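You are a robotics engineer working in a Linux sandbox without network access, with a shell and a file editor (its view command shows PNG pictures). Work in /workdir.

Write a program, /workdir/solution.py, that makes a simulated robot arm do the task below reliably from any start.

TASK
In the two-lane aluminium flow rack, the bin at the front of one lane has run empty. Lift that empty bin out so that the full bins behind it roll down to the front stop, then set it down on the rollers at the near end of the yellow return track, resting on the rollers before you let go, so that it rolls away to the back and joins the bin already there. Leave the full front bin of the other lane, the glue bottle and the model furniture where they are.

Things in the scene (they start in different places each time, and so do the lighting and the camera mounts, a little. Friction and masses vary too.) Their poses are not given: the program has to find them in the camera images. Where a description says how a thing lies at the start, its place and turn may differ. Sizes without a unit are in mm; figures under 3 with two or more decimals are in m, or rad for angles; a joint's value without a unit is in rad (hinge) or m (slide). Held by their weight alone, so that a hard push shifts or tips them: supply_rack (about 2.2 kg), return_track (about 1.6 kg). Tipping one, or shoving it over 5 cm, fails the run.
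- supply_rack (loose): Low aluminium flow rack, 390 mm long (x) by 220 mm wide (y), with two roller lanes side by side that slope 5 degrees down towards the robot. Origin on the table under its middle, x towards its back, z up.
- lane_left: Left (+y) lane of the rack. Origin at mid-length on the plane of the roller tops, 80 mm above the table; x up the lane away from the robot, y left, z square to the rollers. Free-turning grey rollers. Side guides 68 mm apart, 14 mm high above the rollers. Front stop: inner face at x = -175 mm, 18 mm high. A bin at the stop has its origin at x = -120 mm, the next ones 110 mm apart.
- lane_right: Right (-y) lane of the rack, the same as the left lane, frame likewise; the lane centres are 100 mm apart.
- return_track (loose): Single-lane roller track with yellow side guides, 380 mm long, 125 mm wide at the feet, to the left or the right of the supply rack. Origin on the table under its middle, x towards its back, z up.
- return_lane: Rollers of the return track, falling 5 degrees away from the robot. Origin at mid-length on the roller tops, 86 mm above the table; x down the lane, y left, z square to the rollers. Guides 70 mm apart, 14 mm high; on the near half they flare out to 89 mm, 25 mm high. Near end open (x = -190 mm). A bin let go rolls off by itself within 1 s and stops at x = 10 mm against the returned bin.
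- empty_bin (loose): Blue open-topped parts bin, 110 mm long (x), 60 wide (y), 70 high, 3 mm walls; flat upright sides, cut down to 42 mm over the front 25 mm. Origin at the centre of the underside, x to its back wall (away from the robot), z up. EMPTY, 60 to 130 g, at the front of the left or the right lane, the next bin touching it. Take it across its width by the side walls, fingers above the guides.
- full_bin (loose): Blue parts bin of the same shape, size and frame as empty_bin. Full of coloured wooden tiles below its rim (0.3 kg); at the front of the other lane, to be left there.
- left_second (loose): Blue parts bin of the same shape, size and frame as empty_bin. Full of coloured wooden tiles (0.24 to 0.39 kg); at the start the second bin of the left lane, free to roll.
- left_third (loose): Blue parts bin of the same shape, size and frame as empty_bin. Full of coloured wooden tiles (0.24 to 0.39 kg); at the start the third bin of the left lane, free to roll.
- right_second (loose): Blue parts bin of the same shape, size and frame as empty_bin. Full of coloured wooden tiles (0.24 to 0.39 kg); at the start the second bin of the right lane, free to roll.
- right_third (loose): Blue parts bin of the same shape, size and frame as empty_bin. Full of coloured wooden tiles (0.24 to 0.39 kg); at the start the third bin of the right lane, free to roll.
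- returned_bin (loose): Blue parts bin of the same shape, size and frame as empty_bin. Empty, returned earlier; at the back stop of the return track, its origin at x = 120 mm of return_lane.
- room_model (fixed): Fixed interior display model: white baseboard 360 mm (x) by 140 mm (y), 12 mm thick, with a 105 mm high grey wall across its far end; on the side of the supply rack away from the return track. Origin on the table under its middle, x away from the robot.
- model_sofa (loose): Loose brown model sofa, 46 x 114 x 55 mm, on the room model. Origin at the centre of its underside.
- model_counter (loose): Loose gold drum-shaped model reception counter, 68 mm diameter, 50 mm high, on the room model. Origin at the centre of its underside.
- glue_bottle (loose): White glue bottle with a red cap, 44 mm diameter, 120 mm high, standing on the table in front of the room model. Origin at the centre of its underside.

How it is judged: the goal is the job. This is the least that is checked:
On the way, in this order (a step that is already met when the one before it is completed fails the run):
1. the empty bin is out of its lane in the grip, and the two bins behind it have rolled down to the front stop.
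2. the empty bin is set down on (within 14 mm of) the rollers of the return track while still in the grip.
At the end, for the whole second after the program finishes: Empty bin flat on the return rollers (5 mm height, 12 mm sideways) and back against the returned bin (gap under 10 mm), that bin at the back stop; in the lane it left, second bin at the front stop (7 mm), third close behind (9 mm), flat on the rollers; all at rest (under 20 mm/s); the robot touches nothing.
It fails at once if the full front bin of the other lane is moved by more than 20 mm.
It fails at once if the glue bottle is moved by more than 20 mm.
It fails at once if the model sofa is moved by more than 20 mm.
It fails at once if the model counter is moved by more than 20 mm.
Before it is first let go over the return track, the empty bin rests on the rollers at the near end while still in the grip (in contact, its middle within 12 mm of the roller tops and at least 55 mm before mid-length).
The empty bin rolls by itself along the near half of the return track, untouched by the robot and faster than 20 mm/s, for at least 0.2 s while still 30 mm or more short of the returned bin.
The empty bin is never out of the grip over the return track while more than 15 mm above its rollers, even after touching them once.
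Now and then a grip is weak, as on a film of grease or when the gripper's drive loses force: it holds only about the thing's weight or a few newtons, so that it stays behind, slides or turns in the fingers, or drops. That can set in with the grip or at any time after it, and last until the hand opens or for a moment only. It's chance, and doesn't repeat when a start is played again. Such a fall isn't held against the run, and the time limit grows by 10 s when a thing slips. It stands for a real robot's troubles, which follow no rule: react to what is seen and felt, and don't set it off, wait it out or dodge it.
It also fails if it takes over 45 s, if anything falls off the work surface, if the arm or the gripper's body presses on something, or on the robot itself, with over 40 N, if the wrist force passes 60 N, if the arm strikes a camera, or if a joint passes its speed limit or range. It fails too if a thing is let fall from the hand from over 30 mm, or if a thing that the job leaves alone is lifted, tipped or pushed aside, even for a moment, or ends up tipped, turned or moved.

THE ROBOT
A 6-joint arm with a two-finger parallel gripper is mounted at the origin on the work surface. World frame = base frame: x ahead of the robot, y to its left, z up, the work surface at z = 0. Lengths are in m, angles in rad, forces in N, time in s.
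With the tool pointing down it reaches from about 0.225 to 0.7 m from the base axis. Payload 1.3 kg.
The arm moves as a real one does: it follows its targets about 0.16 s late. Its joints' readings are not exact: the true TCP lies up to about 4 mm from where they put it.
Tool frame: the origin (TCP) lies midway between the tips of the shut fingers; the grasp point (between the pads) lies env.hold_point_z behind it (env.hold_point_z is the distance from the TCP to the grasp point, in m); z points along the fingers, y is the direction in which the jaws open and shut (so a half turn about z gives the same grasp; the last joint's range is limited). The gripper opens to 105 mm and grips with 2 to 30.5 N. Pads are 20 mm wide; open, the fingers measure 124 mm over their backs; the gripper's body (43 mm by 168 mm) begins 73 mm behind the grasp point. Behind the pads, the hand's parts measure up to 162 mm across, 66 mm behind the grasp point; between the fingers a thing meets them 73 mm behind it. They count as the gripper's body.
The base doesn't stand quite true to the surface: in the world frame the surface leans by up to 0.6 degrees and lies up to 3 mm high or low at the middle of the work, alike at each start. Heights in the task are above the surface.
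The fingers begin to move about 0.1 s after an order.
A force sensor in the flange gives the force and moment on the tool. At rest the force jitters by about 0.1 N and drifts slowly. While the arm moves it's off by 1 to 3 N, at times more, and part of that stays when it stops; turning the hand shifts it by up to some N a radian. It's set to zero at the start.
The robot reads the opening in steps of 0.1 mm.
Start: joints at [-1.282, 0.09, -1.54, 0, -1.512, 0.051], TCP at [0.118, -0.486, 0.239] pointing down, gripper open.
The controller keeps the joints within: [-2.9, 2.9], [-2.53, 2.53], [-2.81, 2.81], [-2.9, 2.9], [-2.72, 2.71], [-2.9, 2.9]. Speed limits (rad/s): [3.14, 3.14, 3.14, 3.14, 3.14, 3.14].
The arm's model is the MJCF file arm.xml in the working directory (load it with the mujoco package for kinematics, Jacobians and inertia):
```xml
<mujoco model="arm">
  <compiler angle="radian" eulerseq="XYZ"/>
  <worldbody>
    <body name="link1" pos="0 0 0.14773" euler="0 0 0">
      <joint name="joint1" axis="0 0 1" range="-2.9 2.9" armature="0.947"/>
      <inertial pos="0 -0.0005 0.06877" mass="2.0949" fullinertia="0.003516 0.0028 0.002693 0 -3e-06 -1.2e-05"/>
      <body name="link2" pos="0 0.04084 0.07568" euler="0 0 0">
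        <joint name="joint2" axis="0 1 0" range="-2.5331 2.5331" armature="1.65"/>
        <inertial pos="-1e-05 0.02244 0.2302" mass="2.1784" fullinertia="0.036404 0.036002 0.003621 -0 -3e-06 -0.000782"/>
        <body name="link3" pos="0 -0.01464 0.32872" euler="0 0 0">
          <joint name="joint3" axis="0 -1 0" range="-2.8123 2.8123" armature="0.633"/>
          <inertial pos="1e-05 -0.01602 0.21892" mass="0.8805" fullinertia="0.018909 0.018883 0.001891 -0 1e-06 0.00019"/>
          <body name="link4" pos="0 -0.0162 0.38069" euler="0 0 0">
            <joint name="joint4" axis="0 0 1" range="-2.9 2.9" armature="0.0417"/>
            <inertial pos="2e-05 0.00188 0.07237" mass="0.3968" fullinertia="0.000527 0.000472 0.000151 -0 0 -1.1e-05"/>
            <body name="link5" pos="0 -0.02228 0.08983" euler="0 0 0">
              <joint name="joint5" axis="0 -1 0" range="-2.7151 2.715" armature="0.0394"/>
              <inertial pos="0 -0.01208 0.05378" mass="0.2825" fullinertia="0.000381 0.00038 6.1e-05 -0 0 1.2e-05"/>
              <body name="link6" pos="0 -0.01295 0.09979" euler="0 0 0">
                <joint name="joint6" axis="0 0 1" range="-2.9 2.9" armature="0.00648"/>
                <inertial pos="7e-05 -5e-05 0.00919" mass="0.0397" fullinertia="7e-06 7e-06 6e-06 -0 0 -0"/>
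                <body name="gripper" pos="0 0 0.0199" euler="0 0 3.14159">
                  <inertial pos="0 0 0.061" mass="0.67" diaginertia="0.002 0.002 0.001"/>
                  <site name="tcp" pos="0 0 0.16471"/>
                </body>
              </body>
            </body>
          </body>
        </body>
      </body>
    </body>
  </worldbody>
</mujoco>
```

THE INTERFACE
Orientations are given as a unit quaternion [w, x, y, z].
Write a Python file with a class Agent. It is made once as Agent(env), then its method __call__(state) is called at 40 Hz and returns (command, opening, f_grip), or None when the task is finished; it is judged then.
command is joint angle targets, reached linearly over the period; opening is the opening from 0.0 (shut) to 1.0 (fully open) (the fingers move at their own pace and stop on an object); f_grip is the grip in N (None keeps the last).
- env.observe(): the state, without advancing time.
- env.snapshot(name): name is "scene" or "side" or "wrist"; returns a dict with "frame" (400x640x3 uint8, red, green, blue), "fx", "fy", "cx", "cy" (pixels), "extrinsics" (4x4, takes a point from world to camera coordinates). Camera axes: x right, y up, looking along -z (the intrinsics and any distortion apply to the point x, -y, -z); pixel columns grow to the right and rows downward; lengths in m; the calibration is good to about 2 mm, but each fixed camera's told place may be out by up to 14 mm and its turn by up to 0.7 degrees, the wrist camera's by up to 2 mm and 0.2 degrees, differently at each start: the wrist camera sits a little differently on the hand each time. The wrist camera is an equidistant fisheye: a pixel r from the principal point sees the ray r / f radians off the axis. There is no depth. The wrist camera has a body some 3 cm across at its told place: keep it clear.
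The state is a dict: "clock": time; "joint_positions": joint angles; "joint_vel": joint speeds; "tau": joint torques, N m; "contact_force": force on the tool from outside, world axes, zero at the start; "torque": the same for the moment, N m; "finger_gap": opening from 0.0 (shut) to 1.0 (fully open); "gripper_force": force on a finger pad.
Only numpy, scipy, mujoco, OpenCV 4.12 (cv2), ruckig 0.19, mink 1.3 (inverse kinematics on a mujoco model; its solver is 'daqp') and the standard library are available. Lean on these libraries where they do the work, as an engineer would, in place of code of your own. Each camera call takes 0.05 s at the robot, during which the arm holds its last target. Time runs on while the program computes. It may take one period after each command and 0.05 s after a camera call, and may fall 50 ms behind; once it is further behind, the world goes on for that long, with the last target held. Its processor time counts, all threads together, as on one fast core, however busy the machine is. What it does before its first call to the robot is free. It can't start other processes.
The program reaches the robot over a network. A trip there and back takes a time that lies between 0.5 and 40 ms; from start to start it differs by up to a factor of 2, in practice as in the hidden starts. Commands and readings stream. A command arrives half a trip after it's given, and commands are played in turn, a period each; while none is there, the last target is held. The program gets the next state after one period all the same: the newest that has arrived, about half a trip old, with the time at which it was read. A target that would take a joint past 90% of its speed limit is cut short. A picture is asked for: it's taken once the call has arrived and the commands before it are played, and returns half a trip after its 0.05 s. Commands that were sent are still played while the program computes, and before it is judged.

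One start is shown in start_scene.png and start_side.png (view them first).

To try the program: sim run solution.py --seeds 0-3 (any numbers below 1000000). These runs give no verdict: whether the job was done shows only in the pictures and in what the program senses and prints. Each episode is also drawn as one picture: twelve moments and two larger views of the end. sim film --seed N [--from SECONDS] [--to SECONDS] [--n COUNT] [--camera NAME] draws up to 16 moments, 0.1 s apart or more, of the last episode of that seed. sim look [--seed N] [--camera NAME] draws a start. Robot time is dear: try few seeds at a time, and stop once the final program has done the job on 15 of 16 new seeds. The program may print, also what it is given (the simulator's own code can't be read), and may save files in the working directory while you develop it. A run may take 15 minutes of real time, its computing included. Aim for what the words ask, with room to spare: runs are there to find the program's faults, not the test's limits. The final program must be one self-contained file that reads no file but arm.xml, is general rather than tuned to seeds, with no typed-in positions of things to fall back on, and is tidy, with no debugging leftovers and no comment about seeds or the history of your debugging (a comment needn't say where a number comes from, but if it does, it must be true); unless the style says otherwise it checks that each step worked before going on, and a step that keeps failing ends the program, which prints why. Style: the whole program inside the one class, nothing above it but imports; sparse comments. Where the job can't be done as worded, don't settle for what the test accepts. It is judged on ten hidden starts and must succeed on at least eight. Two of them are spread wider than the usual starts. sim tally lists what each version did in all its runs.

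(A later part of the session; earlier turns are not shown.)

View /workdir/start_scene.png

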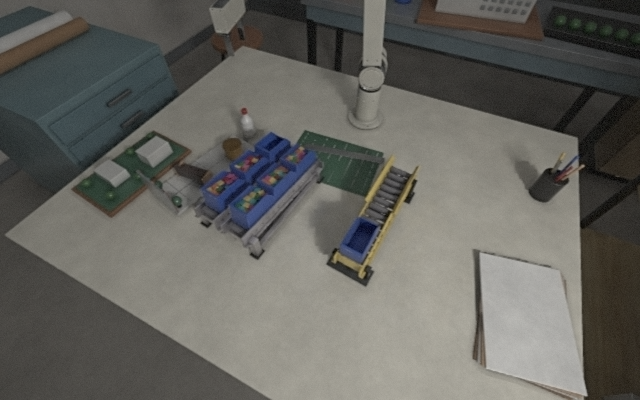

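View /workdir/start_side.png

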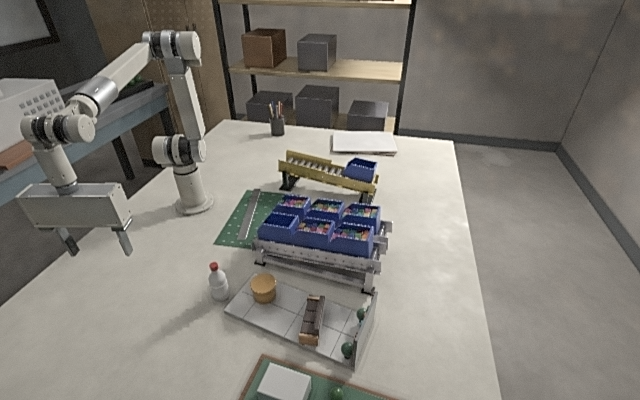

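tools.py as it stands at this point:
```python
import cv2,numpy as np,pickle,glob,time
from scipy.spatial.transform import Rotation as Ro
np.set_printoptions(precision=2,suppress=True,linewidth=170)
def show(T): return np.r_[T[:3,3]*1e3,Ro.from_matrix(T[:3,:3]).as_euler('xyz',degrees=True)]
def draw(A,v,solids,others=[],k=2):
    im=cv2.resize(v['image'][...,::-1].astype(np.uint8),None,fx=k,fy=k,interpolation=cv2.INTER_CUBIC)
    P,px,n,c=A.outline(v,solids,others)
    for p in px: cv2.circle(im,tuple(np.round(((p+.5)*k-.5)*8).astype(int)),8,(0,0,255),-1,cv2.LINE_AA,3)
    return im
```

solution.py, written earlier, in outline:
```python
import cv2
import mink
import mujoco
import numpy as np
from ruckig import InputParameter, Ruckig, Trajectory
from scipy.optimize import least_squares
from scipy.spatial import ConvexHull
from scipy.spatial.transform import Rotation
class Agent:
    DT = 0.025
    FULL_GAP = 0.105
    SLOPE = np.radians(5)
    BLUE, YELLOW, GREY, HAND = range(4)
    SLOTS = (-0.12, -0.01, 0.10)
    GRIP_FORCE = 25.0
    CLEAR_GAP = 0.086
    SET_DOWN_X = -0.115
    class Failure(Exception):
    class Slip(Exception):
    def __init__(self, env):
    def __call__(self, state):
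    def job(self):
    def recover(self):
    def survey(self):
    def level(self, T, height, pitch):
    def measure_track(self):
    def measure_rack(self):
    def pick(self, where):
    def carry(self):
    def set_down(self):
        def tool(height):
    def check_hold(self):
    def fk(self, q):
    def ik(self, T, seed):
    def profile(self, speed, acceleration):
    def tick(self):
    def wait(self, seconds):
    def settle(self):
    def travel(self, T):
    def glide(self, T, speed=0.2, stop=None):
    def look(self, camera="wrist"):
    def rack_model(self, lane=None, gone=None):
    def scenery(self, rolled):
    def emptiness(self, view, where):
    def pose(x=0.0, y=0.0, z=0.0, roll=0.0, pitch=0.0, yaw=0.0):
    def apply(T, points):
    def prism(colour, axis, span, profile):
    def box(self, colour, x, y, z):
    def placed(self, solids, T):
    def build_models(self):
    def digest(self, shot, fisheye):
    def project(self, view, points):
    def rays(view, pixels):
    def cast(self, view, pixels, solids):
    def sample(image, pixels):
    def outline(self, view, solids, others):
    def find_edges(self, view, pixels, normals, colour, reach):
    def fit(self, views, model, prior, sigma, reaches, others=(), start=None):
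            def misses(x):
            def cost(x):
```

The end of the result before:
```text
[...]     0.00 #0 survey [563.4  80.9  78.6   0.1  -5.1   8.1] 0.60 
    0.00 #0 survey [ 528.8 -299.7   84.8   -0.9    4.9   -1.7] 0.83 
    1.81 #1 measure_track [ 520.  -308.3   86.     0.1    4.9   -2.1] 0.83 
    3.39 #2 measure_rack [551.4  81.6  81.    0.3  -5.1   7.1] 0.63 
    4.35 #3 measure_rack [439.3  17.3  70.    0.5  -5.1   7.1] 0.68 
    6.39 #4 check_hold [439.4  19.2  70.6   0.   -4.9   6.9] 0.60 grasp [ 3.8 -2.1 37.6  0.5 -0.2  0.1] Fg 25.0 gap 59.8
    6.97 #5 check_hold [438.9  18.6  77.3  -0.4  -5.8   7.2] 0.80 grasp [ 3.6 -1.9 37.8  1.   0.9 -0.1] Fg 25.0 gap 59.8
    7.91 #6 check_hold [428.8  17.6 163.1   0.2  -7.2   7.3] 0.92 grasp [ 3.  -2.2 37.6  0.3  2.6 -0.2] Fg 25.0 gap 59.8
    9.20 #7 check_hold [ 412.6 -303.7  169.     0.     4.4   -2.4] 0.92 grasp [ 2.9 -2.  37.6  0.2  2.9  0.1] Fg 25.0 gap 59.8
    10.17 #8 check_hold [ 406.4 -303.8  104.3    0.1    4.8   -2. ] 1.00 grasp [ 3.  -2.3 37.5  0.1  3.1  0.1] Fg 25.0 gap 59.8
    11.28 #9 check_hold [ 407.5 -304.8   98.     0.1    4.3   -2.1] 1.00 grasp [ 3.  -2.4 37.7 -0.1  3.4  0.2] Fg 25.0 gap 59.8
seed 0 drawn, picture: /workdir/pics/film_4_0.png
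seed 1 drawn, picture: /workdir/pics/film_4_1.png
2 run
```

View /workdir/pics/film_4_0.png

```bash
cd /workdir; ls -la d; cat >> tools.py <<'E'
def load(tag):
    import solution
    R=pickle.load(open(glob.glob(f'd/r{tag}*.pkl')[0],'rb'))
    class E: pass
    e=E();A=solution.Agent(e);A.mount=R['mount'];A.rack=R['rack'];A.track=R['track'];A.lane=R['lane']
    def view(i):
        s=R['shots'][i];e.snapshot=lambda n:s;A.state=s['state'];A.held=s['held'];return A.look('wrist' if s['fisheye'] else 'scene')
    return A,R,view
def grid(ims,n=2):
    ims=list(ims)+[ims[0]*0]*(-len(ims)%n)
    cv2.imwrite('m.png',np.vstack([np.hstack(ims[i:i+n]) for i in range(0,len(ims),n)]))
E
cat > t5.py <<'E'
from tools import *
import sys
A,R,view=load(sys.argv[1])
ims=[]
for i in (4,6,7,9):
    v=view(i);T=R['shots'][i]['fits'][-1][1];ims.append(draw(A,v,A.placed(A.bin,T))[:,200:1100])
grid(ims)
for st,q,g in R['trace']:
    if 5.3<st['clock']<7.9 or 10<st['clock']<12.2: print('%.2f'%st['clock'],A.fk(st['joint_positions'])[:3,3]*1e3,'%.1f'%(A.fk(q)[2,3]*1e3),st['contact_force'],st['torque'],'%.1f %.1f'%(st['finger_gap']*105,st['gripper_force']))
E
python t5.py 9224 | awk 'NR%2==0'
```

View /workdir/m.png

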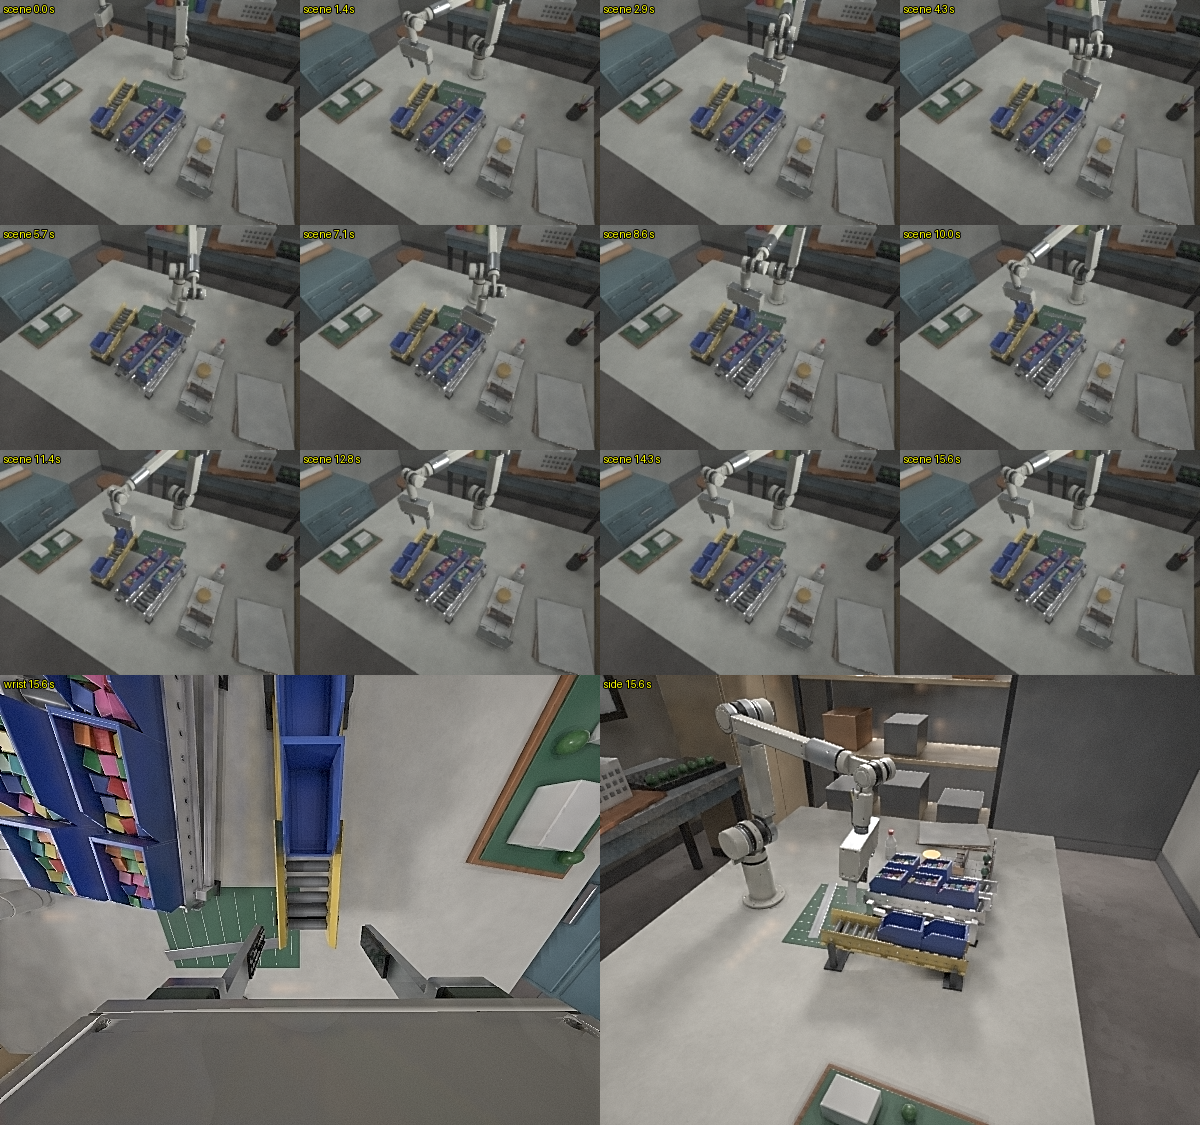

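```text
total 20532
drwxr-xr-x 2 agent agent    4096 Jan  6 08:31 .
drwxr-xr-x 4 agent agent    4096 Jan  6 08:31 ..
-rw-r--r-- 1 agent agent 4611249 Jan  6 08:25 p17992239552.pkl
-rw-r--r-- 1 agent agent 7685273 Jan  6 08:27 q17992240719.pkl
-rw-r--r-- 1 agent agent 8712747 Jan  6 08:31 r922428246.pkl
5.35 [446.63 152.18 121.19] 109.7 [-10.19  -3.93   0.  ] [-0.14  0.4   0.06] 86.0 0.0
5.40 [446.87 151.85 116.34] 109.6 [-10.55  -3.86  -2.43] [-0.16  0.39  0.06] 86.0 0.0
5.45 [447.   151.6  112.86] 109.6 [-10.5   -4.45  -0.92] [-0.13  0.4   0.05] 86.0 0.0
5.50 [447.2  151.48 110.89] 109.6 [-10.49  -4.39  -1.67] [-0.13  0.4   0.05] 86.0 0.0
5.55 [447.51 151.5  110.09] 109.6 [-10.05  -4.05  -0.82] [-0.15  0.39  0.05] 86.0 0.0
5.60 [447.82 151.55 109.93] 109.6 [-10.55  -4.14  -1.11] [-0.13  0.41  0.06] 86.0 0.0
5.65 [448.02 151.61 109.94] 109.6 [-10.7   -4.02  -1.  ] [-0.14  0.4   0.06] 86.0 0.0
5.70 [448.11 151.64 109.95] 109.6 [-10.51  -4.25  -1.31] [-0.15  0.4   0.05] 86.0 0.0
5.75 [448.16 151.65 109.96] 109.6 [-10.16  -4.37  -1.23] [-0.15  0.39  0.06] 82.3 0.0
5.80 [448.18 151.65 109.94] 109.6 [-10.31  -4.16  -1.31] [-0.15  0.4   0.06] 73.6 0.0
5.85 [448.2  151.66 109.96] 109.6 [-10.25  -4.2   -1.27] [-0.14  0.4   0.06] 63.1 0.0
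5.90 [448.21 151.64 109.96] 109.6 [-10.61  -4.2   -0.94] [-0.1   0.46  0.06] 59.8 25.0
5.95 [448.2  151.64 109.95] 109.6 [-10.47  -4.25  -0.81] [-0.1   0.47  0.06] 59.8 25.0
6.00 [448.21 151.64 109.95] 109.6 [-10.24  -4.15  -0.32] [-0.07  0.44  0.06] 59.8 25.0
6.05 [448.2  151.63 109.95] 109.6 [-10.49  -4.25  -0.36] [-0.09  0.44  0.08] 59.8 25.0
6.10 [448.21 151.63 109.96] 109.6 [-10.43  -3.97  -0.32] [-0.09  0.44  0.06] 59.8 25.0
6.15 [448.2  151.64 109.96] 109.6 [-10.29  -4.22  -0.54] [-0.09  0.43  0.07] 59.8 25.0
6.20 [448.21 151.64 109.95] 109.6 [-10.41  -4.08  -0.39] [-0.08  0.44  0.07] 59.8 25.0
6.25 [448.2  151.64 109.95] 109.6 [-10.49  -4.08  -0.42] [-0.08  0.45  0.06] 59.8 25.0
6.30 [448.2  151.64 109.95] 109.7 [-10.4   -4.1   -0.03] [-0.07  0.42  0.07] 59.8 25.0
6.41 [448.19 151.63 109.94] 110.2 [-10.23  -3.99   0.05] [-0.07  0.4   0.07] 59.8 25.0
6.46 [448.22 151.63 109.96] 112.1 [-10.29  -4.12   0.01] [-0.07  0.4   0.07] 59.8 25.0
6.51 [448.2  151.64 109.96] 115.2 [-10.39  -4.13   0.12] [-0.06  0.4   0.07] 59.8 25.0
6.56 [448.18 151.62 109.95] 118.3 [-9.75 -4.23 -0.59] [-0.06  0.28  0.07] 59.8 25.0
6.61 [448.04 151.45 110.06] 120.7 [-6.02 -3.55 -1.73] [-0.03 -0.45  0.09] 59.8 25.0
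6.66 [447.74 150.95 110.6 ] 121.5 [-2.49 -3.69 -2.89] [-0.16 -1.09  0.07] 59.8 25.0
6.71 [447.06 150.46 112.21] 121.6 [-3.89 -4.12 -2.44] [-0.25 -0.81  0.18] 59.8 25.0
6.76 [446.69 150.28 114.01] 121.6 [-5.81 -4.61 -2.43] [-0.28 -0.7   0.21] 59.8 25.0
6.81 [446.55 150.21 115.37] 121.6 [-5.95 -4.88 -2.76] [-0.27 -0.66  0.21] 59.8 25.0
6.86 [446.45 150.15 116.25] 121.6 [-5.51 -4.42 -2.78] [-0.28 -0.72  0.21] 59.8 25.0
6.97 [446.33 150.09 117.57] 121.7 [-6.11 -4.64 -2.48] [-0.29 -0.62  0.2 ] 59.8 25.0
7.02 [446.29 150.07 118.2 ] 122.9 [-6.47 -4.73 -2.87] [-0.29 -0.51  0.18] 59.8 25.0
7.07 [446.24 150.18 118.79] 126.0 [-6.84 -4.76 -2.67] [-0.31 -0.46  0.17] 59.8 25.0
7.12 [446.2  150.28 119.53] 131.6 [-6.71 -4.05 -2.39] [-0.26 -0.46  0.19] 59.8 25.0
7.17 [446.06 150.33 120.93] 139.7 [-5.96 -3.8  -1.85] [-0.26 -0.5   0.19] 59.8 25.0
7.22 [445.77 150.24 123.66] 149.9 [-6.07 -3.64 -3.26] [-0.26 -0.53  0.18] 59.8 25.0
7.27 [445.14 150.21 128.32] 161.3 [-6.6  -3.54 -1.81] [-0.17 -0.01  0.06] 59.8 25.0
7.32 [442.84 150.44 134.2 ] 173.1 [-9.98 -3.91 -2.6 ] [-0.15  0.43  0.05] 59.8 25.0
7.37 [441.48 150.7  142.32] 184.0 [-9.98 -3.62 -2.22] [-0.08  0.68  0.09] 59.8 25.0
7.42 [440.14 151.02 152.06] 193.2 [-11.87  -4.1   -2.22] [-0.14  0.52  0.06] 59.8 25.0
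7.47 [439.35 151.43 163.1 ] 200.1 [-10.15  -3.13  -2.27] [-0.12  0.38  0.05] 59.8 25.0
7.52 [438.56 151.81 174.18] 204.4 [-9.76 -4.01 -1.94] [-0.13  0.39  0.05] 59.8 25.0
7.57 [437.8  152.22 184.21] 206.4 [-9.88 -3.68 -2.27] [-0.12  0.4   0.05] 59.8 25.0
7.62 [437.1  152.51 192.46] 206.9 [-9.89 -3.9  -1.99] [-0.12  0.39  0.05] 59.8 25.0
7.67 [436.63 152.73 198.51] 207.0 [-10.6   -3.41  -2.13] [-0.11  0.4   0.06] 59.8 25.0
7.72 [436.32 152.92 202.38] 207.0 [-9.93 -3.61 -2.15] [-0.13  0.4   0.06] 59.8 25.0
7.77 [436.05 153.01 204.39] 207.0 [-9.8  -3.52 -1.95] [-0.12  0.39  0.06] 59.8 25.0
7.82 [435.81 153.05 205.24] 207.0 [-9.77 -3.82 -2.1 ] [-0.15  0.41  0.04] 59.8 25.0
10.05 [ 409.58 -183.39  144.05] 142.7 [-11.9   -4.78  -0.47] [-0.16  0.35  0.11] 59.8 25.0
10.10 [ 409.75 -183.52  143.34] 142.7 [-11.07  -5.16   0.53] [-0.16  0.33  0.1 ] 59.8 25.0
10.15 [ 409.99 -183.62  143.19] 142.7 [-10.76  -4.86   0.39] [-0.16  0.31  0.11] 59.8 25.0
10.27 [ 410.21 -183.75  143.1 ] 142.3 [-11.    -5.53   0.06] [-0.18  0.32  0.11] 59.8 25.0
10.32 [ 410.19 -183.75  143.03] 141.7 [-10.98  -5.86   0.25] [-0.18  0.32  0.1 ] 59.8 25.0
10.37 [ 410.18 -183.76  142.93] 141.1 [-11.19  -5.8    0.45] [-0.18  0.34  0.11] 59.8 25.0
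10.42 [ 410.15 -183.77  142.73] 140.5 [-11.11  -5.55   0.56] [-0.17  0.31  0.1 ] 59.8 25.0
10.47 [ 410.11 -183.77  142.31] 139.9 [-10.59  -5.03   0.14] [-0.16  0.31  0.11] 59.8 25.0
10.52 [ 410.   -183.77  141.69] 139.3 [-11.31  -5.35  -0.  ] [-0.17  0.33  0.11] 59.8 25.0
10.57 [ 409.9  -183.74  141.01] 138.7 [-11.32  -5.95   0.32] [-0.19  0.33  0.11] 59.8 25.0
10.62 [ 409.81 -183.74  140.36] 138.1 [-11.15  -5.88   0.54] [-0.18  0.34  0.11] 59.8 25.0
10.67 [ 409.74 -183.74  139.7 ] 137.5 [-10.53  -6.21   0.86] [-0.19  0.32  0.1 ] 59.8 25.0
10.72 [ 409.69 -183.75  139.09] 136.9 [-11.16  -6.08   1.35] [-0.18  0.33  0.11] 59.8 25.0
10.77 [ 409.64 -183.77  138.47] 136.3 [-11.76  -5.8    0.77] [-0.17  0.34  0.12] 59.8 25.0
10.82 [ 409.6  -183.77  137.86] 135.7 [-11.56  -6.17   0.75] [-0.17  0.34  0.11] 59.8 25.0
10.87 [ 409.6  -183.82  137.34] 135.1 [-11.93  -5.53   2.27] [-0.2   0.29  0.13] 59.8 25.0
10.92 [ 409.94 -184.01  137.24] 134.5 [-11.11  -5.47   2.5 ] [-0.21  0.24  0.11] 59.8 25.0
10.97 [ 410.24 -184.15  137.13] 133.9 [-11.08  -5.33   2.8 ] [-0.22  0.22  0.12] 59.8 25.0
11.02 [ 410.54 -184.29  137.  ] 133.9 [-10.9   -5.71   3.72] [-0.24  0.18  0.12] 59.8 25.0
11.07 [ 410.81 -184.44  136.87] 133.9 [-11.06  -5.54   5.13] [-0.24  0.13  0.12] 59.8 25.0
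11.12 [ 411.02 -184.54  136.78] 133.9 [-11.68  -6.05   5.88] [-0.27  0.11  0.13] 59.8 25.0
11.17 [ 411.15 -184.59  136.73] 133.9 [-11.77  -5.77   6.21] [-0.27  0.1   0.13] 59.8 25.0
11.22 [ 411.21 -184.63  136.72] 133.9 [-11.79  -5.64   5.79] [-0.25  0.12  0.12] 59.8 25.0
11.27 [ 411.25 -184.64  136.7 ] 133.9 [-11.74  -5.8    6.22] [-0.25  0.11  0.13] 59.8 25.0
11.38 [ 411.27 -184.66  136.69] 133.9 [-11.98  -5.87   6.09] [-0.25  0.12  0.12] 59.8 25.0
11.43 [ 411.28 -184.65  136.69] 133.9 [-11.81  -5.56   6.18] [-0.25  0.12  0.13] 59.8 25.0
11.48 [ 411.02 -184.55  136.37] 133.9 [-11.46  -6.15   0.47] [-0.22  0.32  0.11] 60.7 0.0
11.53 [ 409.75 -184.11  134.57] 133.9 [-11.4   -5.87   1.14] [-0.19  0.34  0.11] 67.5 0.0
11.58 [ 408.83 -183.76  133.19] 133.9 [-11.12  -5.52   0.27] [-0.18  0.33  0.11] 77.4 0.0
11.63 [ 408.46 -183.65  132.62] 133.9 [-11.62  -5.92   1.41] [-0.18  0.34  0.12] 82.9 0.0
11.68 [ 408.42 -183.61  132.51] 133.9 [-11.25  -5.69   1.2 ] [-0.18  0.35  0.11] 84.9 0.0
11.73 [ 408.41 -183.62  132.5 ] 133.9 [-11.12  -5.77   0.99] [-0.18  0.33  0.11] 85.6 0.0
11.78 [ 408.43 -183.62  132.5 ] 133.9 [-11.01  -5.8    1.06] [-0.19  0.33  0.11] 85.9 0.0
11.83 [ 408.43 -183.63  132.51] 133.9 [-11.26  -5.79   0.95] [-0.19  0.34  0.11] 86.0 0.0
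11.88 [ 408.43 -183.62  132.51] 133.9 [-11.3   -5.79   0.98] [-0.19  0.33  0.11] 86.0 0.0
11.93 [ 408.42 -183.62  132.5 ] 133.9 [-11.08  -5.78   0.99] [-0.18  0.34  0.11] 86.0 0.0
11.98 [ 408.42 -183.63  132.5 ] 134.0 [-11.04  -5.76   1.04] [-0.18  0.34  0.1 ] 86.0 0.0
12.03 [ 408.43 -183.64  132.52] 135.2 [-11.09  -5.89   0.91] [-0.18  0.34  0.11] 86.0 0.0
12.08 [ 408.42 -183.63  132.5 ] 138.3 [-11.22  -5.86   1.04] [-0.18  0.33  0.11] 86.0 0.0
12.13 [ 408.41 -183.62  132.5 ] 143.9 [-11.05  -5.9    0.74] [-0.19  0.31  0.11] 86.0 0.0
12.18 [ 407.68 -183.37  132.58] 151.9 [-10.98  -5.75   0.31] [-0.2   0.32  0.12] 86.0 0.0
```

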